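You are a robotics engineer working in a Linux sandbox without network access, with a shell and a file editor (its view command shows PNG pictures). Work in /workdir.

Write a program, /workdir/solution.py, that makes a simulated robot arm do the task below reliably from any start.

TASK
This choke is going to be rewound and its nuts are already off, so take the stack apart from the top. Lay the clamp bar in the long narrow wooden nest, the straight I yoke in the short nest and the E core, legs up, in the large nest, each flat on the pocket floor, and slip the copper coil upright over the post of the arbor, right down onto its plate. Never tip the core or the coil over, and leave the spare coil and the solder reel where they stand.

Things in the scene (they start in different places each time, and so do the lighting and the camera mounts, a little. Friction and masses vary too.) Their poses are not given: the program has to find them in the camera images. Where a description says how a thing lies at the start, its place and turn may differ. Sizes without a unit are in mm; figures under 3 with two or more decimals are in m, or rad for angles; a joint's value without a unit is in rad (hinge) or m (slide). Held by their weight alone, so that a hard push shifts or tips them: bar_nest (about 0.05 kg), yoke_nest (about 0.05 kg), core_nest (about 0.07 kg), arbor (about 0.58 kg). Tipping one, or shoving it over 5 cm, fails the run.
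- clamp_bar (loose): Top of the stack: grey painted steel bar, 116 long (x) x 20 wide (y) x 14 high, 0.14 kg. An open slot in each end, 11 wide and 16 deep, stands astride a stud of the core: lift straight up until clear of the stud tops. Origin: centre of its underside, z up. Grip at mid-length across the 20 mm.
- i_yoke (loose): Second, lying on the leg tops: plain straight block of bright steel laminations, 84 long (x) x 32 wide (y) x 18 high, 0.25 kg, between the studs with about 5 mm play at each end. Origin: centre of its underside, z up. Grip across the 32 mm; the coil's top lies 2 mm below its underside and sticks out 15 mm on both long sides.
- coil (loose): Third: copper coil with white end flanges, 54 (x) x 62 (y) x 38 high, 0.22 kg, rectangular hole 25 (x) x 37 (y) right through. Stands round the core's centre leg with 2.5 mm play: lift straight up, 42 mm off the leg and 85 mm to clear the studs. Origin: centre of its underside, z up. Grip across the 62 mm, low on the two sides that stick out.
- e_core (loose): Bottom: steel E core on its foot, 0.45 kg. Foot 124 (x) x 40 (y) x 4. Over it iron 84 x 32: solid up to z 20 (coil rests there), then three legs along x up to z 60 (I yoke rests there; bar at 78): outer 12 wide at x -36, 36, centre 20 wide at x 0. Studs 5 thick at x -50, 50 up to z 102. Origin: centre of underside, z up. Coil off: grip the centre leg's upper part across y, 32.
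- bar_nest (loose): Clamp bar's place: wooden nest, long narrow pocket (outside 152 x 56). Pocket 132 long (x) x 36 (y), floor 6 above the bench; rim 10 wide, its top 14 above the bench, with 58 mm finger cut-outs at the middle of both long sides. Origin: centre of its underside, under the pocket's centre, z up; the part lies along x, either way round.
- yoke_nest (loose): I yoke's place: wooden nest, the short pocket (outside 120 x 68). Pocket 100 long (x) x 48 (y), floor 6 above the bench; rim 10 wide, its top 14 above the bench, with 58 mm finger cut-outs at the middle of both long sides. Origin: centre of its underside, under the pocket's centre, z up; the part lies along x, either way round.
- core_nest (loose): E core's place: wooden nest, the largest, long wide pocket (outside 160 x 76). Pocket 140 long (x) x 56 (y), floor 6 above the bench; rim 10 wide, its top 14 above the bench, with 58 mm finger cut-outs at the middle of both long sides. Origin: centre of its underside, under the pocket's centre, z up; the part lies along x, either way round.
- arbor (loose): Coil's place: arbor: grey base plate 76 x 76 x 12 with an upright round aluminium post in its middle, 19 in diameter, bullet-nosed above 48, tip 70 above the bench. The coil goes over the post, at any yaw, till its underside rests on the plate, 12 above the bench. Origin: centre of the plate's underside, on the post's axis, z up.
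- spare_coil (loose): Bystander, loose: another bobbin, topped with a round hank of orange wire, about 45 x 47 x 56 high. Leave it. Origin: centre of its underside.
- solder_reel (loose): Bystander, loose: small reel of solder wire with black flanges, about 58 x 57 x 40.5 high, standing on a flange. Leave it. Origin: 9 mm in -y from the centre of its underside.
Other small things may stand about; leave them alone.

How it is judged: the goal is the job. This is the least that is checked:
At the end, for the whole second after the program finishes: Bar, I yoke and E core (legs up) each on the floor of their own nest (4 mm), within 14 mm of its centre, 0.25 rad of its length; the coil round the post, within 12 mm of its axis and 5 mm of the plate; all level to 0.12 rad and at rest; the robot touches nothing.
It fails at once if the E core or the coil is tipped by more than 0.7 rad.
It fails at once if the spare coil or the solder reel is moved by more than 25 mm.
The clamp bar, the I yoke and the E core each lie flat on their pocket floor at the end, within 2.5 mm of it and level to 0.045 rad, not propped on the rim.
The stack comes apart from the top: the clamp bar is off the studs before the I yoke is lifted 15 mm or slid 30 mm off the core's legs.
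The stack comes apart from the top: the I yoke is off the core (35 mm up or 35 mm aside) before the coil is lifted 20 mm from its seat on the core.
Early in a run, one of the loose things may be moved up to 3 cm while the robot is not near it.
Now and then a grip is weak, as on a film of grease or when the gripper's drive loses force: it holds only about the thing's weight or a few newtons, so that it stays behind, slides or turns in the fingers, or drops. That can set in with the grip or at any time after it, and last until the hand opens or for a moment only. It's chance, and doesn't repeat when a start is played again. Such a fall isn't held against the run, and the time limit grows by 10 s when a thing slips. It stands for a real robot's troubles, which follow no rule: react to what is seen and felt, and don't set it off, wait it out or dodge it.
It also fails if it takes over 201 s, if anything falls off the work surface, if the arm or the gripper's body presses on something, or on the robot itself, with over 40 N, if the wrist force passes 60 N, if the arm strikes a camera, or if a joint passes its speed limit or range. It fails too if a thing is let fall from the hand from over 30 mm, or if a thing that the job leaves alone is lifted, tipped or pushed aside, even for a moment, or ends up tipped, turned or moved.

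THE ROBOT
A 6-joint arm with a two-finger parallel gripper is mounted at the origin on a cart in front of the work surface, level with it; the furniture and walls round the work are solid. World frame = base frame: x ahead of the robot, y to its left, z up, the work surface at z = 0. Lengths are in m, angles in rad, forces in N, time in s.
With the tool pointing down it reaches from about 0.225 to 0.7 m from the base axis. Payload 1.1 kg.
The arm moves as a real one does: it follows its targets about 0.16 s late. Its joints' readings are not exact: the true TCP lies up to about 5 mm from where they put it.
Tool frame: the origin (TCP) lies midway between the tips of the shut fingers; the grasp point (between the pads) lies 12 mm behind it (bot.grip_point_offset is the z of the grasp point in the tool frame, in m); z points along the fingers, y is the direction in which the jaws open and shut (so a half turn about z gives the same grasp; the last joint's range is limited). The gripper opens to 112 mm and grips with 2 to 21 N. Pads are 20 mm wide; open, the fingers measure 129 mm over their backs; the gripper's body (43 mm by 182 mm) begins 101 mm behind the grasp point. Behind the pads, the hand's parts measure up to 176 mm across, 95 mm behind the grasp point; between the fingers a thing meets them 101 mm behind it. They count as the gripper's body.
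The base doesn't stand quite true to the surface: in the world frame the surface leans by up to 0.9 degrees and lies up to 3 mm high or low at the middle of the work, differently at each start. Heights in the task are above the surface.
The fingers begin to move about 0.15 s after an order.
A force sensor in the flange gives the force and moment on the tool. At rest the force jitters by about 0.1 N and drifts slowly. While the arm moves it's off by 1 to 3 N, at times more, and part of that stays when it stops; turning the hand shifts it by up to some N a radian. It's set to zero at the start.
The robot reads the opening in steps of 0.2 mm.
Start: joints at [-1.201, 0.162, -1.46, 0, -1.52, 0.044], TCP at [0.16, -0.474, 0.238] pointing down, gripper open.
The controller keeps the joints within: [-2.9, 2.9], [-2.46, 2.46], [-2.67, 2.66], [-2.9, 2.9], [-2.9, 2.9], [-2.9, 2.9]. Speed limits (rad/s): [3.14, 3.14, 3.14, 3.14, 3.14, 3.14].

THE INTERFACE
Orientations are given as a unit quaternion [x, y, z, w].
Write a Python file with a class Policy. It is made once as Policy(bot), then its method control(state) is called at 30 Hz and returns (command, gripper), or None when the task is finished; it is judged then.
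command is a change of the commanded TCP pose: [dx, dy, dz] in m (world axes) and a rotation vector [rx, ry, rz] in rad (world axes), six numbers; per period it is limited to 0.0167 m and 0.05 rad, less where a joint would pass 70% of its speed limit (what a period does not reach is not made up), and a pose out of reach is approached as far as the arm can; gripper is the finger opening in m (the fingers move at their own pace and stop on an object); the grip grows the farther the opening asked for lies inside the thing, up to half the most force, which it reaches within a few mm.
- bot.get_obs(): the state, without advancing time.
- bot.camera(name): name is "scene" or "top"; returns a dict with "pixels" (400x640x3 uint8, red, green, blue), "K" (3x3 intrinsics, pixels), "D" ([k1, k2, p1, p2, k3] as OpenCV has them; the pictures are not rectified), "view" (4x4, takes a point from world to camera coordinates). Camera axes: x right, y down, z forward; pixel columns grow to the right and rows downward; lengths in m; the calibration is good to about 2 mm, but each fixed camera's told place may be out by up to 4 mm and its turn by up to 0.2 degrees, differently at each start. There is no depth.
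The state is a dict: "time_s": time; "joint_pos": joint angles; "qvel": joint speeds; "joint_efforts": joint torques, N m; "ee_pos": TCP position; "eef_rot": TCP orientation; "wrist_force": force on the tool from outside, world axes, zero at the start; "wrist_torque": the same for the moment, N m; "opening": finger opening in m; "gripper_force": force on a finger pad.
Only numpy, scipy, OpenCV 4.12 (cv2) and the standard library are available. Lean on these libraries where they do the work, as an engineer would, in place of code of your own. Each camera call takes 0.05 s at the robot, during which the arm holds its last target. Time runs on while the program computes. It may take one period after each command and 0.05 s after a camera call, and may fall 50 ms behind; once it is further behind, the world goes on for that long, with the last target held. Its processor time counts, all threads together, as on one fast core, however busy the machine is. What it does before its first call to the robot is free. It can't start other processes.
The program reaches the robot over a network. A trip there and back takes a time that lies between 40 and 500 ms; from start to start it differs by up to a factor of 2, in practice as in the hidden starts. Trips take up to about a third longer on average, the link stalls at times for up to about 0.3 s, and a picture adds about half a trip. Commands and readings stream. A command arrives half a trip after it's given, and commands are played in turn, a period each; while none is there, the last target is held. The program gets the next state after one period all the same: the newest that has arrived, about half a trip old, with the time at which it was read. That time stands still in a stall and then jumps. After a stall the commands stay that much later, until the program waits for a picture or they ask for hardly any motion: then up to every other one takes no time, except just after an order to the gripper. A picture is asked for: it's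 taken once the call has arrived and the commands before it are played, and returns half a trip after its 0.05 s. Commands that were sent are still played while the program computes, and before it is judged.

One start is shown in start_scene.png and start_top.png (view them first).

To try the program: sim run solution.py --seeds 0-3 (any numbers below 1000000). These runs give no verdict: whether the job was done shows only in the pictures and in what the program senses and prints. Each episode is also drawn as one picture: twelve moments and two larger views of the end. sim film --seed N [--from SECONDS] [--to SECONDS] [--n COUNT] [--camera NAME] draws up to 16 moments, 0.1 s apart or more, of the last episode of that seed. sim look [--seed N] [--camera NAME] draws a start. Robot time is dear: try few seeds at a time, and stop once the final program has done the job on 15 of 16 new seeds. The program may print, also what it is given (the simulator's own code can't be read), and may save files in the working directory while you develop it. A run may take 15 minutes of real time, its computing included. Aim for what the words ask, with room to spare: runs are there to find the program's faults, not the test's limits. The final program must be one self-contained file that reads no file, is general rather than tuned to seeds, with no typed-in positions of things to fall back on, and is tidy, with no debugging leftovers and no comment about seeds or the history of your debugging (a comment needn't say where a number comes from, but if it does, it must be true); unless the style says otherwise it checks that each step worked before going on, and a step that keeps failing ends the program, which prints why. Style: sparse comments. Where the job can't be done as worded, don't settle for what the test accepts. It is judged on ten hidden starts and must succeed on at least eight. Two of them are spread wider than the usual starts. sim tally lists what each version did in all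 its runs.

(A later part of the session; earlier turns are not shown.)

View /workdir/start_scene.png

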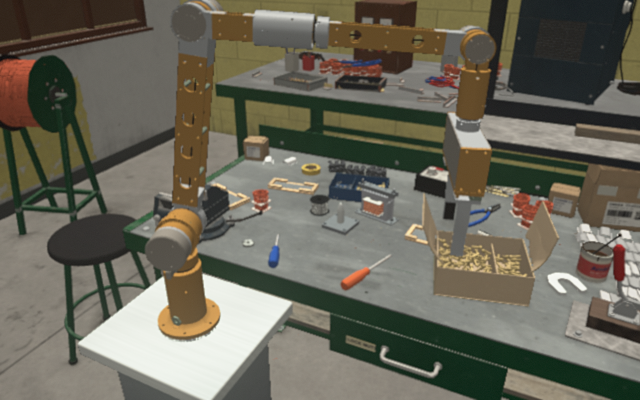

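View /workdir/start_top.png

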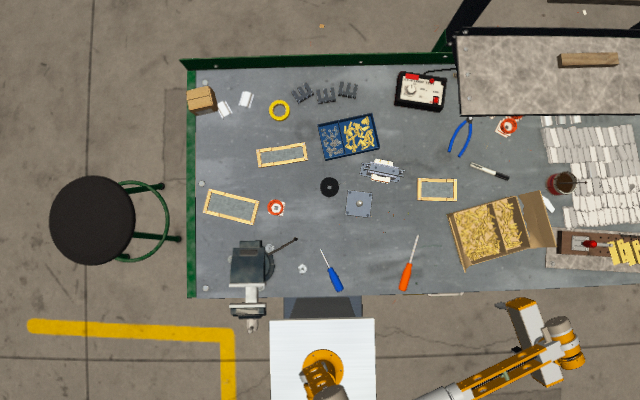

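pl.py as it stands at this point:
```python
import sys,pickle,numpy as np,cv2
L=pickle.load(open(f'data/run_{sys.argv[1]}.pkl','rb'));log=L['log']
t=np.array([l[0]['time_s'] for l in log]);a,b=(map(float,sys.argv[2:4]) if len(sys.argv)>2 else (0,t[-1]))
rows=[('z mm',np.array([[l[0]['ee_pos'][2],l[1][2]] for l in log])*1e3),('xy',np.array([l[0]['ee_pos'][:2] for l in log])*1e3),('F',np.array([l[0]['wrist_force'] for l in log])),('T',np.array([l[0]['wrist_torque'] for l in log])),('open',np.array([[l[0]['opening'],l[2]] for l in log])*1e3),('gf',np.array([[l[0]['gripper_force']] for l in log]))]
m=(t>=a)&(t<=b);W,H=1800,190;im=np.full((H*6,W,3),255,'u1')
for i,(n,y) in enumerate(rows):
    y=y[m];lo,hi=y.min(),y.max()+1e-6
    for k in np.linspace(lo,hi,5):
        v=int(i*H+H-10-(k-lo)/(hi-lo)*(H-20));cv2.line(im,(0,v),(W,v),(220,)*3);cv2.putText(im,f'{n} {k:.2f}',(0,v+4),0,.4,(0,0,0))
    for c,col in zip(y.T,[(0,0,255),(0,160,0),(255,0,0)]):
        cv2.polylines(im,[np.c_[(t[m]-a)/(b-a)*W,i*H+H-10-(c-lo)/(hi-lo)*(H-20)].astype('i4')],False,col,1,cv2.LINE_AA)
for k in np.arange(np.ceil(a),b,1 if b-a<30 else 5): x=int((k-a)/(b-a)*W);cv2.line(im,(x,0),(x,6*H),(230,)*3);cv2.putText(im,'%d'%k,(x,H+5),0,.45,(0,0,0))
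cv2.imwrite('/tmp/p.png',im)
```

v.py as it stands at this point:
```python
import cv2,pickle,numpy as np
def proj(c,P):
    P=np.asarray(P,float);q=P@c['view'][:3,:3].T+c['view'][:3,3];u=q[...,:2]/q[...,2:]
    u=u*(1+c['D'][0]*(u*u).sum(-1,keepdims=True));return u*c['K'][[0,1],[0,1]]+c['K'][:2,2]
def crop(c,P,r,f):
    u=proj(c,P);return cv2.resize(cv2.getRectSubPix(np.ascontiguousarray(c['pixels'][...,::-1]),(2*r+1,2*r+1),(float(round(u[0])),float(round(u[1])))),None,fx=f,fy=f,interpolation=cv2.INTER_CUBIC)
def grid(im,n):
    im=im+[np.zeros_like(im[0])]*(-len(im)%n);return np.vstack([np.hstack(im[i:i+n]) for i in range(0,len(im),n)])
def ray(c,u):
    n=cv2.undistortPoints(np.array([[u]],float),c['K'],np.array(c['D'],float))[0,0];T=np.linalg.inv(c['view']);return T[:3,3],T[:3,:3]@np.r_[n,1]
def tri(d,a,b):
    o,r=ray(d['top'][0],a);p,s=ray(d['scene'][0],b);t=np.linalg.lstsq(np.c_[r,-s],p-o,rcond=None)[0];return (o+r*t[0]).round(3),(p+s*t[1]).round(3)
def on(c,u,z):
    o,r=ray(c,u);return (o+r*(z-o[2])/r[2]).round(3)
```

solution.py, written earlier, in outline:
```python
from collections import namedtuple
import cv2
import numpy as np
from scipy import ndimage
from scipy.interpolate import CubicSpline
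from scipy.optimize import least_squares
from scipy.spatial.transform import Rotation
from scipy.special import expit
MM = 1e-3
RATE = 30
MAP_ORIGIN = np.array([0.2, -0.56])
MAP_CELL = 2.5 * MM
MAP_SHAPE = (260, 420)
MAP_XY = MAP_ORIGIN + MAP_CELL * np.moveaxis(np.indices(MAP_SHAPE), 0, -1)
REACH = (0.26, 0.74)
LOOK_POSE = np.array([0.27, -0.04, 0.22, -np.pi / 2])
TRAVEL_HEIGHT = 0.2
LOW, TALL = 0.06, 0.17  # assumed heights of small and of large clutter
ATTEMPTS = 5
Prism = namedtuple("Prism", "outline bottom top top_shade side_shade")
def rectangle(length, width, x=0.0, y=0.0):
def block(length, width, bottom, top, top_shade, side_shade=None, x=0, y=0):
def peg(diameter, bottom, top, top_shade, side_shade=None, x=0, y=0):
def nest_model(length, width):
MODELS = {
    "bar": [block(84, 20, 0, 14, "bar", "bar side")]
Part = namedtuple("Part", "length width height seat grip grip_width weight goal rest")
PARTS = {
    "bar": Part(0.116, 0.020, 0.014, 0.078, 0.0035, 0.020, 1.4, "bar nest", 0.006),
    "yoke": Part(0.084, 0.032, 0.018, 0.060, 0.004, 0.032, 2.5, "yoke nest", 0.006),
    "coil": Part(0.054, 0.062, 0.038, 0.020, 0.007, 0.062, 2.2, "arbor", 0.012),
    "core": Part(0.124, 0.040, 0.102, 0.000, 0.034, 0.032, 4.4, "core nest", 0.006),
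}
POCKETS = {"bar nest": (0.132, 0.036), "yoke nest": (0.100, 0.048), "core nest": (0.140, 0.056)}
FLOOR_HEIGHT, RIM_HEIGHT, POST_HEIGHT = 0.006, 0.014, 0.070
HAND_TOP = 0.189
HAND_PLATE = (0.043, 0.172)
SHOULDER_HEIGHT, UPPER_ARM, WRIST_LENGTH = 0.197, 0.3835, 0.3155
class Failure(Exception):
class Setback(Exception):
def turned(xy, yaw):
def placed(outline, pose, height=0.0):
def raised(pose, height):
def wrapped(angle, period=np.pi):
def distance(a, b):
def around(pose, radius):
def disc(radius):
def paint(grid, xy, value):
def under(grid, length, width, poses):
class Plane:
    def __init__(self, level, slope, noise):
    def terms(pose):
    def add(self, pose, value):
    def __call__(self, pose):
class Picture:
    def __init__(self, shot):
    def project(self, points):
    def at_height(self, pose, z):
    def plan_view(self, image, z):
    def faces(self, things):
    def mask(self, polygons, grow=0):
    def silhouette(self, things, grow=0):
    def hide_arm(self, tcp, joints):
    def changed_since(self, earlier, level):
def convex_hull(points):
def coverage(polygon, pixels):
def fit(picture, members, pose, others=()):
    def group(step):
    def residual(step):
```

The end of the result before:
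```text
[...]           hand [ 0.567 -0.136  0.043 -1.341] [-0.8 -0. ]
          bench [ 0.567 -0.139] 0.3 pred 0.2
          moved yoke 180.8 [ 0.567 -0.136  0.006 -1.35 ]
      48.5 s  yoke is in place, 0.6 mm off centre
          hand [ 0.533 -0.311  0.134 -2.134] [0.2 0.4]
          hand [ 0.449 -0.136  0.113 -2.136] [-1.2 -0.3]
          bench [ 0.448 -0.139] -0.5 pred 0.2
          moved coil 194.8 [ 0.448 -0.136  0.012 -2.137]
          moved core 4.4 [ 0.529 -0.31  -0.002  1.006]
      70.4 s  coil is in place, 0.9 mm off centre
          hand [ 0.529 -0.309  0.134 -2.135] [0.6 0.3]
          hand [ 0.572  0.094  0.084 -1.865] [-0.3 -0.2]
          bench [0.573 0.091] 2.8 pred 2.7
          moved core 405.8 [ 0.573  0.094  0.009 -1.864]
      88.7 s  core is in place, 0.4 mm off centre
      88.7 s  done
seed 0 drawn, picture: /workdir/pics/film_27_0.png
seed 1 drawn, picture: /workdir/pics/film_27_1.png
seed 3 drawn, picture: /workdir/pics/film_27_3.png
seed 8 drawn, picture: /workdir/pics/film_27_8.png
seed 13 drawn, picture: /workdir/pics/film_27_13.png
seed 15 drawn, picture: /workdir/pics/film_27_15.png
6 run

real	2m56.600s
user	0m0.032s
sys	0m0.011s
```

```bash
cd /workdir; cat > tr.py <<'E'
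import sys,pickle,numpy as np
np.set_printoptions(precision=1,suppress=True,linewidth=200,floatmode='fixed')
L=pickle.load(open(f'data/run_{sys.argv[1]}.pkl','rb'));a,b,k=float(sys.argv[2]),float(sys.argv[3]),int(sys.argv[4])
for st,tg,op,h in L['log'][::k]:
    if a<=st['time_s']<=b: print('%.2f'%st['time_s'],tg[:3]*1e3,st['ee_pos']*1e3,st['wrist_force'],st['wrist_torque']*100,'%.1f %.1f %.1f'%(op*1e3,st['opening']*1e3,st['gripper_force']))
E
python3 - <<'E'
import pickle,glob
for f in sorted(glob.glob('data/run_*')):
    L=pickle.load(open(f,'rb'));h=None;o=[]
    for st,tg,op,hw in L['log']:
        if bool(hw)!=bool(h):o.append(round(st['time_s'],1))
        h=hw
    print(f,o,'min gf',[round(min([s['gripper_force'] for s,_,_,_ in L['log'] if a+.1<s['time_s']<b-.5]),1) for a,b in zip(o[::2],o[1::2])])
E
python3 pl.py 0.0099 38 50; cp /tmp/p.png /tmp/q.png;  python3 pl.py 0.0127 33 48
```

View /tmp/q.png

```text
data/run_0.0033.pkl [18.4, 26.8, 38.9, 46.9, 58.5, 70.2, 83.0, 92.2] min gf [10.5, 10.5, 10.5, 10.5]
data/run_0.0052.pkl [17.8, 25.5, 35.5, 42.8, 53.7, 66.8, 79.5, 87.1] min gf [10.5, 10.5, 10.5, 10.4]
data/run_0.0099.pkl [21.3, 31.0, 43.8, 44.8, 57.2, 65.2, 77.6, 90.4, 102.2, 110.7] min gf [10.5, 10.5, 10.5, 10.5, 10.5]
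data/run_0.0106.pkl [17.8, 27.1, 37.5, 44.6, 55.6, 66.3, 77.2, 84.8] min gf [10.5, 10.5, 10.5, 10.5]
data/run_0.0127.pkl [18.8, 26.1, 36.7, 43.4, 55.3, 68.5, 82.2, 93.2, 105.6, 113.4] min gf [10.5, 10.5, 10.5, 10.4, 10.4]
data/run_0.0180.pkl [17.3, 25.7, 37.3, 43.9, 53.7, 60.1, 70.7, 84.0, 95.1, 101.3] min gf [10.5, 10.5, 10.4, 10.5, 10.5]
data/run_0.0183.pkl [21.4, 29.9, 41.3, 42.2, 54.7, 64.6, 79.1, 91.6, 104.3, 114.1] min gf [10.5, 10.5, 10.5, 10.5, 10.4]
```

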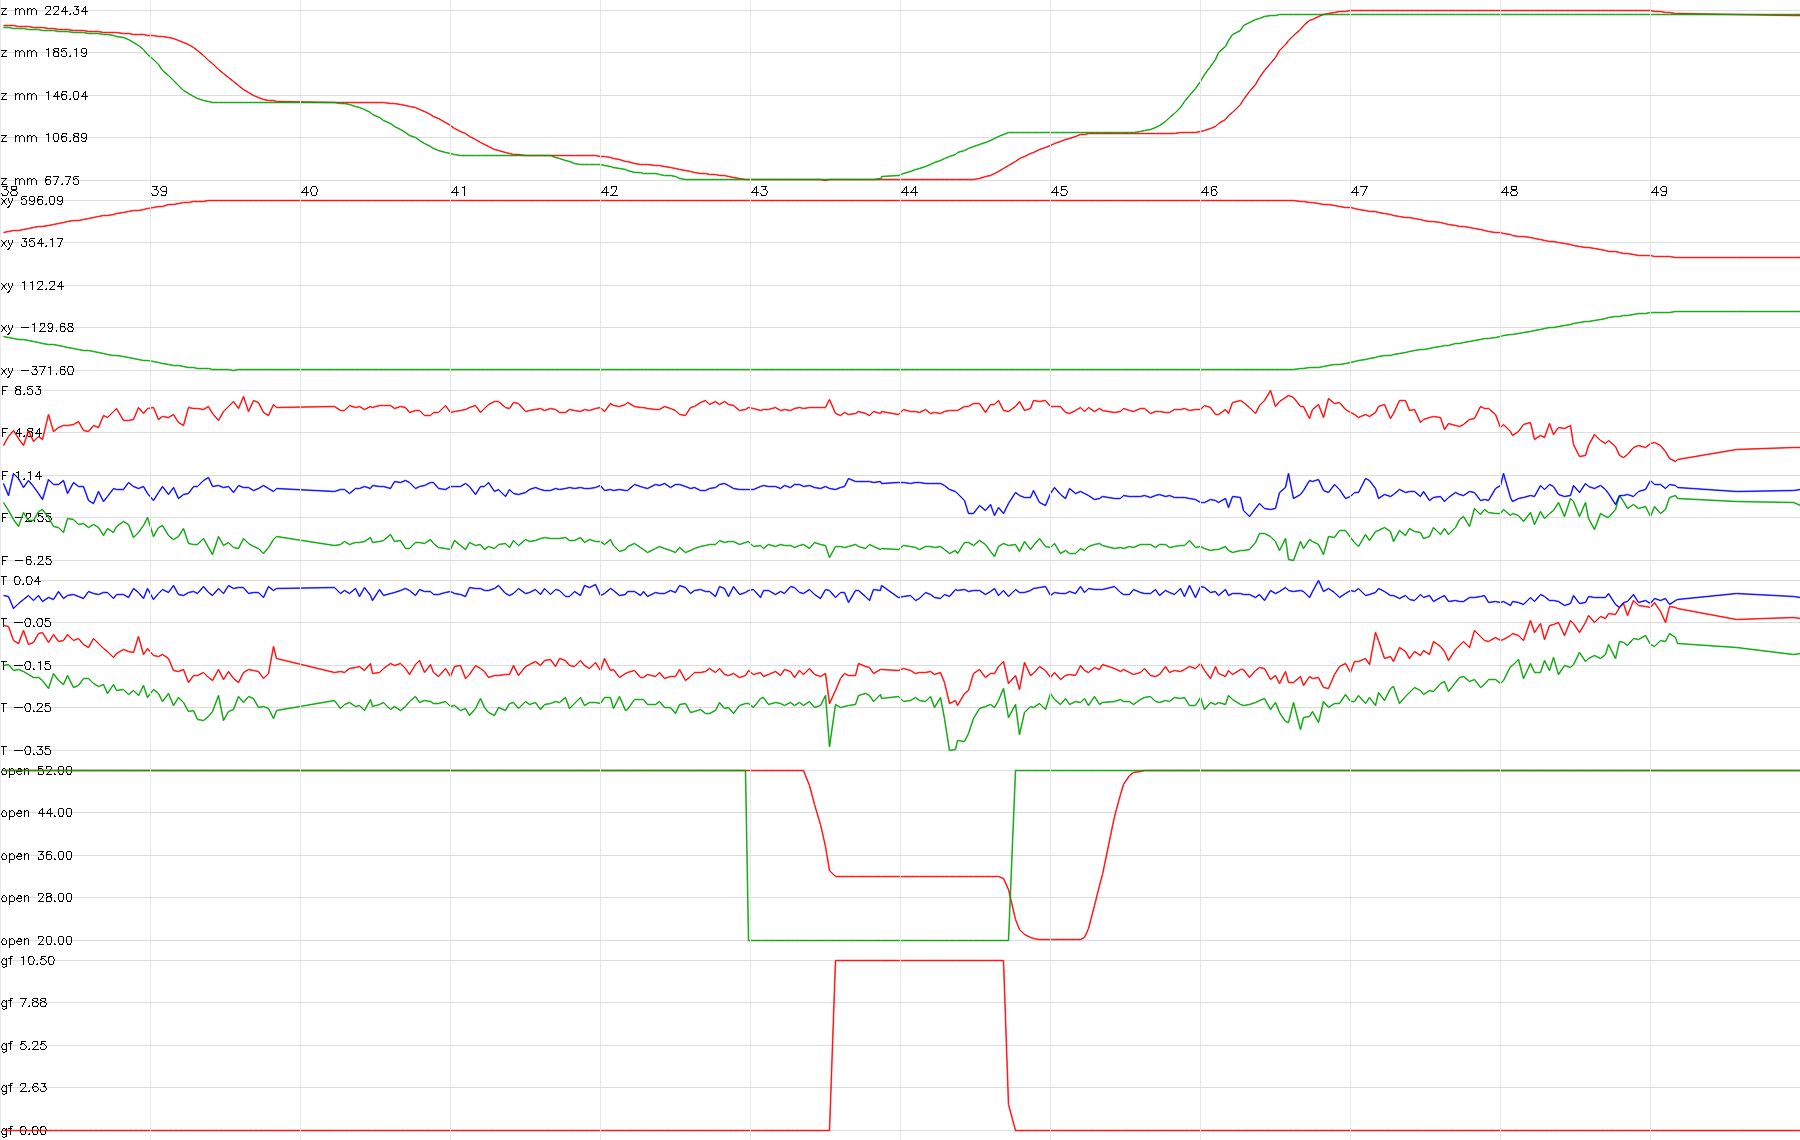

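```bash
cd /workdir; python3 tr.py 0.0106 17.2 19.6 2; echo; python3 tr.py 0.0106 55 58 2; echo;  python3 tr.py 0.0180 41 45 3
```

```bash
cd /workdir; cat > t2.py <<'E'
from v import *
import solution as S,glob,sys
from scipy.spatial.transform import Rotation as R
np.set_printoptions(precision=2,suppress=True)
ims=[]
for f in ['0.0180','0.0127']:
  L=pickle.load(open(f'data/run_{f}.pkl','rb'))
  for c,st in L['pics']:
    M=R.from_quat(st['eef_rot']).as_matrix();P=np.r_[st['ee_pos'],np.arctan2(M[1,0],M[0,0])]
    pic=S.Picture(c);h=S.find_hand(pic,P);print(f,P,None if h is None else (h-P)[:2]*1e3,M[:2,2]*1e3)
    if P[0]>.3 and f=='0.0180':
      r=50;k=5;u=np.round(proj(c,P[:3]+[0,0,.189]));im=crop(c,P[:3]+[0,0,.189],r,k)
      p=pic.project(S.placed(S.rectangle(*S.HAND_PLATE),h,S.HAND_TOP))
      cv2.polylines(im,[np.round(((p-u+r+.5)*k-.5)*16).astype('i4')],True,(0,0,255),1,cv2.LINE_AA,4);ims.append(im)
cv2.imwrite('/tmp/a.png',grid(ims,4))
E
python3 t2.py
```

View /tmp/a.png

```text
17.24 [ 533.6 -318.1   79.6] [ 533.3 -318.0   79.5] [ 1.7 -2.0  0.7] [4.4 2.7 4.5] 8.0 39.9 0.0
17.32 [ 533.6 -318.1   79.6] [ 533.3 -318.0   79.5] [ 1.8 -2.1  0.6] [3.7 2.2 4.5] 8.0 39.9 0.0
17.38 [ 533.6 -318.1   79.6] [ 533.3 -318.0   79.5] [ 1.7 -2.2  0.5] [4.0 2.7 4.8] 8.0 39.4 0.0
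17.44 [ 533.6 -318.1   79.6] [ 533.3 -318.0   79.5] [ 1.6 -2.1  0.4] [4.8 1.8 5.2] 8.0 34.7 0.0
17.52 [ 533.6 -318.1   79.6] [ 533.5 -318.1   79.5] [ 2.2 -2.5  0.1] [ 1.5 -4.4  4.2] 8.0 25.5 0.0
17.57 [ 533.6 -318.1   79.6] [ 533.9 -318.3   79.6] [ 3.0 -3.0 -0.2] [ -3.7 -15.9   3.6] 8.0 19.8 10.5
17.64 [ 533.6 -318.1   79.6] [ 533.8 -318.3   79.5] [ 2.2 -2.2  0.1] [ -9.8 -20.6   3.7] 8.0 19.8 10.5
17.71 [ 533.6 -318.1   79.6] [ 533.8 -318.3   79.5] [ 2.4 -2.6  0.2] [ -8.0 -17.8   4.1] 8.0 19.8 10.5
17.77 [ 533.6 -318.1   79.8] [ 533.8 -318.3   79.5] [ 2.7 -2.4  0.4] [ -8.9 -19.8   3.7] 8.0 19.8 10.5
17.84 [ 533.6 -318.1   80.7] [ 533.8 -318.3   79.5] [ 2.9 -2.6  0.1] [-11.8 -22.3   3.3] 8.0 19.8 10.5
17.90 [ 533.6 -318.1   82.6] [ 533.8 -318.3   79.5] [ 2.9 -2.4  0.0] [-12.6 -27.2   3.6] 8.0 19.8 10.5
17.98 [ 533.6 -318.1   86.0] [ 533.8 -318.3   79.5] [ 3.2 -2.5  0.0] [-15.3 -30.8   4.3] 8.0 19.8 10.5
18.05 [ 533.6 -318.1   90.4] [ 533.7 -318.3   79.5] [ 3.3 -2.8  0.1] [-18.7 -34.2   5.5] 8.0 19.8 10.5
18.11 [ 533.6 -318.1   95.5] [ 533.6 -318.2   79.6] [ 3.4 -2.8  0.2] [-21.3 -37.1   5.0] 8.0 19.8 10.5
18.18 [ 533.6 -318.1  100.8] [ 533.1 -317.9   79.6] [ 3.5 -3.5 -0.3] [-21.4 -43.9   5.4] 8.0 19.8 10.5
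18.24 [ 533.6 -318.1  106.1] [ 532.0 -317.3   79.6] [ 3.7 -3.5 -0.6] [-13.3 -30.8   4.8] 8.0 19.8 10.5
18.31 [ 533.6 -318.1  111.4] [ 530.8 -316.6   80.0] [ 3.3 -2.9 -1.9] [-13.3 -26.7   5.6] 8.0 19.8 10.5
18.37 [ 533.6 -318.1  116.5] [ 530.3 -316.4   82.4] [ 3.0 -2.7 -1.6] [-11.9 -20.4   6.0] 8.0 19.8 10.5
18.45 [ 533.6 -318.1  121.0] [ 530.4 -316.4   88.9] [ 1.5 -2.5 -1.2] [3.4 1.5 4.1] 8.0 19.8 10.5
18.51 [ 533.6 -318.1  124.5] [ 530.8 -316.6   94.1] [ 1.9 -2.3 -1.8] [6.3 1.8 3.7] 8.0 19.8 10.5
18.58 [ 533.6 -318.1  126.6] [ 531.7 -317.1  101.2] [ 0.6 -2.5 -2.0] [7.1 1.3 3.6] 8.0 19.8 10.5
18.64 [ 533.6 -318.1  127.6] [ 532.2 -317.4  106.6] [ 1.5 -1.7 -1.2] [7.4 1.5 2.7] 8.0 19.8 10.5
18.72 [ 533.6 -318.1  127.8] [ 532.6 -317.6  113.1] [ 1.8 -1.7 -1.2] [5.1 2.1 4.3] 8.0 19.8 10.5
18.78 [ 533.5 -318.0  127.8] [ 532.9 -317.8  118.1] [ 1.1 -1.7 -0.9] [5.1 2.9 3.8] 8.0 19.8 10.5
18.84 [ 533.3 -317.3  127.8] [ 533.1 -317.9  121.7] [ 1.8 -1.4 -0.5] [4.4 3.4 6.2] 8.0 19.8 10.5
18.91 [ 532.6 -315.4  127.8] [ 533.2 -318.0  124.5] [ 1.4 -1.4 -0.9] [3.2 1.8 3.2] 8.0 19.8 10.5
18.98 [ 531.2 -311.6  127.8] [ 533.2 -317.9  126.2] [ 1.0 -2.8 -1.0] [7.6 0.3 2.4] 8.0 19.8 10.5
19.03 [ 528.9 -305.4  127.8] [ 533.2 -317.9  126.9] [ 1.1 -2.1 -1.5] [5.3 1.0 4.7] 8.0 19.8 10.5
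19.11 [ 525.9 -296.8  127.5] [ 533.0 -317.8  127.2] [ 1.0 -2.0 -1.7] [6.9 3.4 3.0] 8.0 19.8 10.5
19.18 [ 522.3 -286.6  126.4] [ 533.1 -317.8  127.9] [ 1.9 -2.7 -1.7] [5.0 4.1 4.1] 8.0 19.8 10.5
19.25 [ 518.6 -275.5  124.0] [ 533.1 -317.0  129.4] [ 1.5 -3.0 -1.1] [ 5.6 -1.8  4.3] 8.0 19.8 10.5
19.31 [ 515.0 -264.5  119.9] [ 531.6 -315.0  129.5] [ 1.2 -1.9 -0.9] [ 3.5 -2.2  2.9] 8.0 19.8 10.5
19.38 [ 511.8 -254.0  114.0] [ 528.6 -311.2  129.1] [ 1.9 -3.1 -0.8] [-7.8  7.3  5.3] 8.0 19.8 10.5
19.44 [ 509.0 -244.1  106.5] [ 526.0 -303.4  128.4] [ 1.6 -2.3 -0.4] [3.6 0.9 4.3] 8.0 19.8 10.5
19.52 [ 506.6 -234.5   97.9] [ 522.9 -292.6  127.4] [ 3.2 -2.0 -0.6] [3.1 2.2 5.5] 8.0 19.8 10.5
19.58 [ 504.5 -225.2   88.8] [ 519.8 -282.2  125.6] [ 1.1 -1.9 -0.5] [4.4 0.6 4.5] 8.0 19.8 10.5

55.06 [ 530.7 -314.5   25.3] [ 530.5 -314.5   25.2] [ 1.5 -2.4  0.5] [4.6 1.5 4.8] 50.0 81.9 0.0
55.12 [ 530.7 -314.5   25.3] [ 530.6 -314.5   25.2] [ 1.4 -2.5  0.8] [4.1 2.4 2.9] 50.0 81.9 0.0
55.18 [ 530.7 -314.5   25.3] [ 530.6 -314.5   25.2] [ 1.6 -2.0  0.6] [5.5 3.4 4.5] 50.0 81.9 0.0
55.26 [ 530.7 -314.5   25.3] [ 530.6 -314.5   25.1] [ 1.7 -2.6  0.7] [3.9 2.4 4.8] 50.0 79.1 0.0
55.32 [ 530.7 -314.5   25.3] [ 530.6 -314.5   25.1] [ 1.5 -2.4  0.8] [5.7 2.0 5.3] 50.0 72.7 0.0
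55.38 [ 530.7 -314.5   25.3] [ 530.9 -314.7   25.2] [ 1.3 -1.9  0.3] [-10.9 -19.2   3.4] 50.0 64.2 1.2
55.46 [ 530.7 -314.5   25.3] [ 530.9 -314.7   25.2] [ 1.9 -2.0  1.5] [8.8 1.9 5.3] 50.0 61.8 10.5
55.52 [ 530.7 -314.5   25.3] [ 530.8 -314.7   25.2] [ 1.9 -2.2  1.4] [ 4.7 -2.1  3.2] 50.0 61.8 10.5
55.59 [ 530.7 -314.5   25.4] [ 530.8 -314.7   25.2] [ 2.1 -2.1  0.5] [ 1.4 -7.4  6.3] 50.0 61.8 10.5
55.65 [ 530.7 -314.5   25.9] [ 530.8 -314.7   25.2] [ 2.1 -2.2  1.1] [ 4.3 -6.3  5.3] 50.0 61.8 10.5
55.73 [ 530.7 -314.5   27.2] [ 530.8 -314.7   25.2] [ 2.3 -2.3  0.9] [ 1.8 -7.5  4.7] 50.0 61.8 10.5
55.79 [ 530.7 -314.5   29.9] [ 530.8 -314.7   25.2] [ 2.4 -2.2  0.7] [ -0.1 -11.6   3.9] 50.0 61.8 10.5
55.85 [ 530.7 -314.5   33.9] [ 530.8 -314.7   25.2] [ 2.5 -2.3  0.5] [ -0.7 -12.9   5.1] 50.0 61.8 10.5
55.92 [ 530.7 -314.5   38.7] [ 530.8 -314.7   25.2] [ 2.6 -2.4  0.4] [ -2.8 -16.5   4.9] 50.0 61.8 10.5
55.98 [ 530.7 -314.5   44.0] [ 530.8 -314.6   25.2] [ 3.1 -2.7  0.0] [ -9.7 -29.1   3.9] 50.0 61.8 10.5
56.06 [ 530.7 -314.5   49.3] [ 529.9 -314.2   25.2] [ 3.1 -2.7  0.6] [-11.9 -26.6   5.7] 50.0 61.8 10.5
56.12 [ 530.7 -314.5   54.7] [ 528.5 -313.4   25.4] [ 2.9 -3.0 -1.0] [-10.5 -21.6   2.9] 50.0 61.8 10.5
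56.18 [ 530.7 -314.5   60.0] [ 526.8 -312.5   26.5] [ 2.4 -2.1 -2.4] [ 0.6 -3.3  6.8] 50.0 61.8 10.5
56.24 [ 530.7 -314.5   65.3] [ 526.6 -312.4   30.0] [ 1.6 -2.0 -1.8] [5.9 2.1 4.0] 50.0 61.8 10.5
56.32 [ 530.7 -314.5   70.7] [ 527.3 -312.7   36.7] [ 1.9 -1.7 -1.4] [4.0 3.2 4.3] 50.0 61.8 10.5
56.39 [ 530.7 -314.5   76.0] [ 528.8 -313.5   44.0] [ 1.9 -2.0 -1.8] [ 6.8 -0.8  4.8] 50.0 61.8 10.5
56.45 [ 530.7 -314.5   81.3] [ 529.3 -313.9   49.7] [ 2.2 -2.4 -1.8] [5.3 2.8 4.7] 50.0 61.8 10.5
56.52 [ 530.7 -314.5   86.7] [ 529.8 -314.1   55.7] [ 1.9 -2.2 -0.9] [5.0 2.1 3.4] 50.0 61.8 10.5
56.58 [ 530.7 -314.5   92.0] [ 530.0 -314.2   60.8] [ 1.3 -2.2 -1.7] [ 6.5 -0.3  3.8] 50.0 61.8 10.5
56.65 [ 530.7 -314.5   97.3] [ 530.2 -314.3   67.1] [ 1.5 -1.9 -1.5] [4.8 1.7 5.2] 50.0 61.8 10.5
56.73 [ 530.7 -314.5  102.7] [ 530.3 -314.4   73.3] [ 1.8 -2.6 -1.4] [5.6 2.7 3.5] 50.0 61.8 10.5
56.79 [ 530.7 -314.5  108.0] [ 530.4 -314.4   78.7] [ 1.8 -1.6 -1.3] [6.2 2.0 4.6] 50.0 61.8 10.5
56.85 [ 530.7 -314.5  113.3] [ 530.4 -314.4   83.4] [ 1.8 -2.1 -2.0] [7.5 1.8 4.6] 50.0 61.8 10.5
56.92 [ 530.7 -314.5  118.7] [ 530.5 -314.4   89.4] [ 2.0 -2.3 -2.0] [8.0 2.4 3.7] 50.0 61.8 10.5
56.99 [ 530.7 -314.5  123.6] [ 530.5 -314.5   94.8] [ 1.4 -1.7 -2.2] [5.6 2.3 4.9] 50.0 61.8 10.5
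57.06 [ 530.7 -314.5  127.9] [ 530.5 -314.5  100.1] [ 1.3 -2.1 -1.8] [4.3 2.1 4.4] 50.0 61.8 10.5
57.12 [ 530.7 -314.5  130.9] [ 530.5 -314.5  105.5] [ 1.5 -1.1 -1.3] [3.6 3.3 3.5] 50.0 61.8 10.5
57.17 [ 530.7 -314.5  132.6] [ 530.5 -314.5  109.5] [ 1.8 -1.9 -2.1] [7.1 2.4 5.9] 50.0 61.8 10.5
57.26 [ 530.7 -314.5  133.3] [ 530.5 -314.5  116.1] [ 0.7 -1.6 -0.9] [2.7 2.0 4.2] 50.0 61.8 10.5
57.32 [ 530.7 -314.5  133.4] [ 530.6 -314.5  120.5] [ 2.1 -2.0 -1.2] [8.6 2.4 4.4] 50.0 61.8 10.5
57.38 [ 530.5 -314.3  133.6] [ 530.7 -314.5  125.0] [ 2.0 -1.3 -1.0] [4.4 1.9 4.8] 50.0 61.8 10.5
57.45 [ 529.7 -313.7  134.3] [ 530.7 -314.6  128.5] [ 1.8 -0.8 -1.7] [5.0 4.2 6.9] 50.0 61.8 10.5
57.52 [ 527.8 -312.1  135.6] [ 530.7 -314.6  131.1] [ 1.7 -1.9 -1.6] [5.4 2.2 5.9] 50.0 61.8 10.5
57.59 [ 524.3 -309.1  137.4] [ 530.6 -314.5  132.2] [ 1.7 -2.2 -1.6] [5.2 1.6 4.1] 50.0 61.8 10.5
57.65 [ 518.9 -304.3  139.6] [ 530.5 -314.5  132.6] [ 2.0 -2.0 -1.5] [4.4 1.9 5.5] 50.0 61.8 10.5
57.72 [ 511.7 -297.8  141.5] [ 530.2 -314.3  133.0] [ 1.7 -2.3 -2.1] [7.5 3.5 5.2] 50.0 61.8 10.5
57.77 [ 503.5 -290.0  142.5] [ 530.2 -314.3  134.2] [ 2.0 -2.0 -2.0] [6.6 2.9 4.9] 50.0 61.8 10.5
57.86 [ 494.9 -281.2  142.3] [ 528.9 -313.4  136.9] [ 2.2 -2.5 -1.1] [ 2.3 -1.8  5.9] 50.0 61.8 10.5
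57.92 [ 486.7 -272.1  140.3] [ 525.5 -310.7  138.4] [ 2.2 -2.3 -0.6] [1.0 0.1 6.1] 50.0 61.8 10.5
57.99 [ 479.4 -263.0  136.4] [ 520.4 -306.4  139.9] [ 2.7 -2.6 -1.5] [1.9 2.0 4.6] 50.0 61.8 10.5

41.06 [ 365.1 -296.2   93.8] [ 364.7 -295.7   93.5] [-1.9  3.0 -2.3] [-0.7 -0.5  5.7] 20.0 31.9 10.5
41.17 [ 365.4 -296.5   93.8] [ 364.7 -295.7   93.5] [-1.8  2.9 -2.2] [-1.0 -0.1  7.4] 20.0 31.9 10.5
41.26 [ 365.4 -296.5   93.5] [ 364.7 -295.7   93.5] [-2.0  3.1 -2.6] [ 0.4 -0.6  6.0] 20.0 31.9 10.5
41.37 [ 365.4 -296.5   91.0] [ 364.7 -295.7   93.5] [-1.9  2.9 -2.4] [0.6 0.1 6.1] 20.0 31.9 10.5
41.46 [ 365.4 -296.5   85.8] [ 364.7 -295.7   93.5] [-2.0  3.0 -2.7] [ 0.9 -0.4  5.2] 20.0 31.9 10.5
41.57 [ 365.4 -296.5   79.8] [ 364.9 -295.8   93.5] [-2.2  3.0 -2.4] [ 0.8 -0.2  4.8] 20.0 31.9 10.5
41.66 [ 365.4 -296.5   73.8] [ 365.7 -296.4   92.9] [-2.7  3.5 -2.1] [ 1.2 -0.9  6.9] 20.0 31.9 10.5
41.76 [ 365.4 -296.5   67.8] [ 367.1 -297.4   89.7] [-2.4  4.1 -1.3] [ 0.1 -0.5  7.1] 20.0 31.9 10.5
41.86 [ 365.4 -296.5   61.8] [ 367.6 -297.8   83.7] [-1.4  2.6 -2.1] [-1.6 -2.8  7.2] 20.0 31.9 10.5
41.96 [ 365.4 -296.5   55.8] [ 366.5 -297.0   77.3] [-1.4  2.9 -1.5] [ 0.9 -0.5  5.9] 20.0 31.9 10.5
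42.06 [ 365.4 -296.5   49.8] [ 365.1 -296.0   70.9] [-2.8  3.0 -2.5] [1.2 1.1 5.4] 20.0 31.9 10.5
42.17 [ 365.4 -296.5   43.8] [ 365.1 -296.0   64.2] [-2.4  3.1 -2.2] [ 0.0 -0.5  5.8] 20.0 31.9 10.5
42.26 [ 365.4 -296.5   37.8] [ 365.6 -296.4   58.8] [-2.6  2.5 -2.6] [ 0.4 -0.8  4.8] 20.0 31.9 10.5
42.37 [ 365.4 -296.5   31.8] [ 365.7 -296.6   52.2] [-2.5  2.8 -1.9] [-0.4 -0.6  6.0] 20.0 31.9 10.5
42.46 [ 365.4 -296.5   26.8] [ 365.6 -296.5   46.7] [-1.5  3.1 -1.7] [ 0.7 -2.0  5.3] 20.0 31.9 10.5
42.56 [ 365.4 -296.5   24.6] [ 365.6 -296.5   40.7] [-2.3  3.1 -1.8] [0.5 0.2 6.7] 20.0 31.9 10.5
42.67 [ 365.4 -296.5   24.4] [ 365.5 -296.4   34.3] [-2.1  3.7 -2.7] [-0.9 -2.6  7.3] 20.0 31.9 10.5
42.77 [ 365.4 -296.5   24.4] [ 365.4 -296.3   29.0] [-2.4  3.3 -1.7] [-0.6 -2.6  7.0] 20.0 31.9 10.5
42.87 [ 365.4 -296.5   24.4] [ 365.3 -296.3   25.8] [-2.6  3.1 -2.2] [ 1.2 -0.1  6.0] 20.0 31.9 10.5
42.97 [ 365.4 -296.5   24.4] [ 365.4 -296.4   24.6] [-1.9  3.3 -2.6] [0.2 0.7 7.1] 20.0 31.9 10.5
43.07 [ 365.4 -296.5   24.4] [ 365.5 -296.5   24.4] [-2.1  3.1 -2.4] [-1.3 -0.7  5.8] 20.0 31.9 10.5
43.16 [ 365.4 -296.5   23.4] [ 365.6 -296.5   24.3] [-2.1  3.0 -2.1] [0.9 1.8 6.5] 20.0 31.9 10.5
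43.26 [ 365.4 -296.5   21.9] [ 365.5 -296.4   24.3] [-2.1  2.9 -1.9] [ 1.2 -1.0  6.4] 20.0 31.9 10.5
43.36 [ 365.4 -296.5   20.4] [ 365.5 -296.4   24.2] [-2.2  3.0 -2.3] [-1.4  0.1  4.8] 20.0 31.9 10.5
43.47 [ 365.4 -296.5   19.6] [ 365.5 -296.5   23.6] [-2.2  3.0 -2.2] [-0.1 -1.3  6.5] 20.0 31.9 10.5
43.56 [ 365.4 -296.5   19.2] [ 365.5 -296.5   23.2] [-2.1  3.2  0.5] [ 4.7 -2.3  6.1] 20.0 31.9 10.5
43.66 [ 365.4 -296.5   19.2] [ 365.9 -296.8   23.1] [-3.9  3.9  4.8] [24.5 23.5  9.5] 20.0 31.9 10.5
43.77 [ 365.4 -296.5   21.1] [ 366.6 -297.3   23.0] [-3.8  4.6  7.6] [39.2 35.4  7.5] 20.0 31.9 10.5
43.86 [ 365.4 -296.5   22.7] [ 366.8 -297.5   22.9] [-4.0  4.6  8.9] [41.0 40.1  7.8] 20.0 31.9 10.5
43.96 [ 365.4 -296.5   22.8] [ 366.9 -297.5   22.9] [-4.1  4.2  8.6] [41.4 39.7  6.5] 46.0 31.9 10.5
44.05 [ 365.4 -296.5   22.8] [ 366.9 -297.5   23.0] [-3.7  4.0  8.1] [34.6 30.8  7.2] 46.0 31.9 10.5
44.16 [ 365.4 -296.5   22.8] [ 366.9 -297.5   23.0] [-2.4  3.3  6.9] [12.1 -1.5  7.1] 46.0 31.9 10.5
44.26 [ 365.4 -296.5   22.8] [ 366.9 -297.5   22.8] [-2.6  2.8  2.2] [-2.7  1.9  8.0] 46.0 32.3 0.0
44.37 [ 365.4 -296.5   22.8] [ 366.0 -296.8   21.8] [-2.0  3.8 -0.5] [-0.6 -0.2  6.8] 46.0 42.5 0.0
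44.46 [ 365.4 -296.5   24.8] [ 364.7 -295.9   21.7] [-2.5  3.2 -0.7] [0.2 0.5 5.6] 46.0 45.5 0.0
44.56 [ 365.4 -296.5   33.3] [ 365.5 -296.4   21.7] [-1.8  3.0 -0.8] [0.2 0.3 6.0] 46.0 46.0 0.0
44.66 [ 365.4 -296.5   43.7] [ 366.2 -297.0   21.7] [-1.8  3.2 -0.2] [-1.8 -0.9  5.9] 46.0 46.0 0.0
44.76 [ 365.4 -296.5   47.4] [ 365.0 -296.1   22.3] [-2.0  3.2  0.3] [0.3 0.0 6.5] 46.0 46.0 0.0
44.86 [ 365.4 -296.5   48.1] [ 363.1 -294.7   27.0] [-3.2  3.2 -0.8] [0.0 1.0 6.1] 46.0 46.0 0.0
44.96 [ 365.4 -296.5   51.9] [ 363.2 -294.8   36.5] [-2.6  2.7 -0.3] [-0.2 -0.1  5.6] 46.0 46.0 0.0
```

```text
0.0180 [ 0.27 -0.04  0.22 -1.57] [-0.27 -1.07] [-0.37  0.22]
0.0180 [ 0.55 -0.29  0.14 -1.57] [-0.16 -0.48] [ 1.37 -0.73]
0.0180 [ 0.27 -0.04  0.22 -1.57] [-0.16 -0.94] [-0.26 -0.01]
0.0180 [ 0.55 -0.29  0.14 -0.89] [ 0.45 -2.4 ] [ 1.26 -0.16]
0.0180 [ 0.7   0.11  0.04 -1.65] [-1.72  1.04] [1.57 0.04]
0.0180 [ 0.27 -0.04  0.22 -1.57] [-0.21 -1.04] [ 0.47 -0.08]
0.0180 [ 0.55 -0.29  0.14 -0.9 ] [ 0.64 -1.87] [ 1.28 -0.24]
0.0180 [ 0.36 -0.3   0.09 -1.72] [-0.27 -0.92] [-0.31  0.33]
0.0180 [ 0.27 -0.04  0.22 -1.57] [-0.23 -0.98] [-0.01  0.18]
0.0180 [ 0.36 -0.3   0.14 -1.69] [-0.69 -0.95] [ 1.17 -1.23]
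0.0180 [ 0.37 -0.3   0.1  -1.72] [-0.17 -0.83] [-1.38  0.85]
0.0180 [ 0.27 -0.04  0.22 -1.57] [-0.21 -0.91] [-0.03 -0.18]
0.0180 [ 0.55 -0.29  0.14 -0.9 ] [ 0.41 -2.2 ] [ 1.12 -0.49]
0.0180 [ 0.51  0.34  0.11 -1.42] [-1.34 -0.59] [-0.27 -0.22]
0.0180 [ 0.27 -0.04  0.22 -1.57] [-0.34 -1.13] [0.8  0.09]
0.0180 [ 0.55 -0.29  0.14 -0.9 ] [ 0.65 -1.72] [ 1.17 -1.63]
0.0180 [ 0.43 -0.11  0.08 -1.38] [-1.09 -0.42] [-0.21 -0.28]
0.0180 [ 0.27 -0.04  0.22 -1.57] [ 0.14 -1.12] [-0.97  0.41]
0.0127 [ 0.27 -0.04  0.22 -1.58] [ 0.04 -3.05] [1.07 0.17]
0.0127 [ 0.53 -0.25  0.13 -1.57] [ 1.27 -1.29] [-0.52 -0.46]
0.0127 [ 0.27 -0.04  0.22 -1.57] [ 0.2  -1.95] [ 1.63 -0.4 ]
0.0127 [ 0.53 -0.25  0.14 -2.5 ] [ 1.89 -1.91] [-0.5   2.29]
0.0127 [ 0.45 -0.06  0.04 -1.79] [-0.34 -1.57] [-2.2   0.86]
0.0127 [ 0.27 -0.04  0.22 -1.57] [ 0.89 -3.22] [-0.38  0.36]
0.0127 [ 0.53 -0.25  0.14 -2.5 ] [ 1.87 -1.91] [-0.7   1.55]
0.0127 [ 0.39 -0.29  0.05 -1.54] [ 0.4  -1.71] [-1.66 -0.17]
0.0127 [ 0.27 -0.04  0.22 -1.57] [ 0.97 -1.99] [-0.44  0.04]
0.0127 [ 0.53 -0.25  0.14 -2.5 ] [ 1.67 -1.77] [-0.42  1.12]
0.0127 [ 0.56  0.3   0.11 -1.72] [-1.78  1.14] [-1.86  0.18]
0.0127 [ 0.27 -0.04  0.22 -1.57] [ 0.63 -1.7 ] [ 1.08 -0.31]
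0.0127 [ 0.57  0.3   0.13 -1.72] [-0.58 -0.28] [-2.3   1.08]
0.0127 [ 0.56  0.3   0.11 -1.72] [-0.21 -0.73] [-2.63  0.82]
0.0127 [ 0.27 -0.04  0.22 -1.57] [ 0.36 -1.66] [0.95 0.09]
0.0127 [ 0.53 -0.24  0.14 -2.51] [ 1.89 -2.4 ] [-1.46  3.03]
0.0127 [ 0.6   0.15  0.08 -1.51] [ 0.28 -1.02] [-4.09 -0.24]
0.0127 [ 0.27 -0.04  0.22 -1.57] [ 0.1  -1.15] [1.36 0.09]
0.0127 [ 0.27 -0.04  0.22 -1.57] [ 1.39 -1.84] [-3.63  0.18]
```

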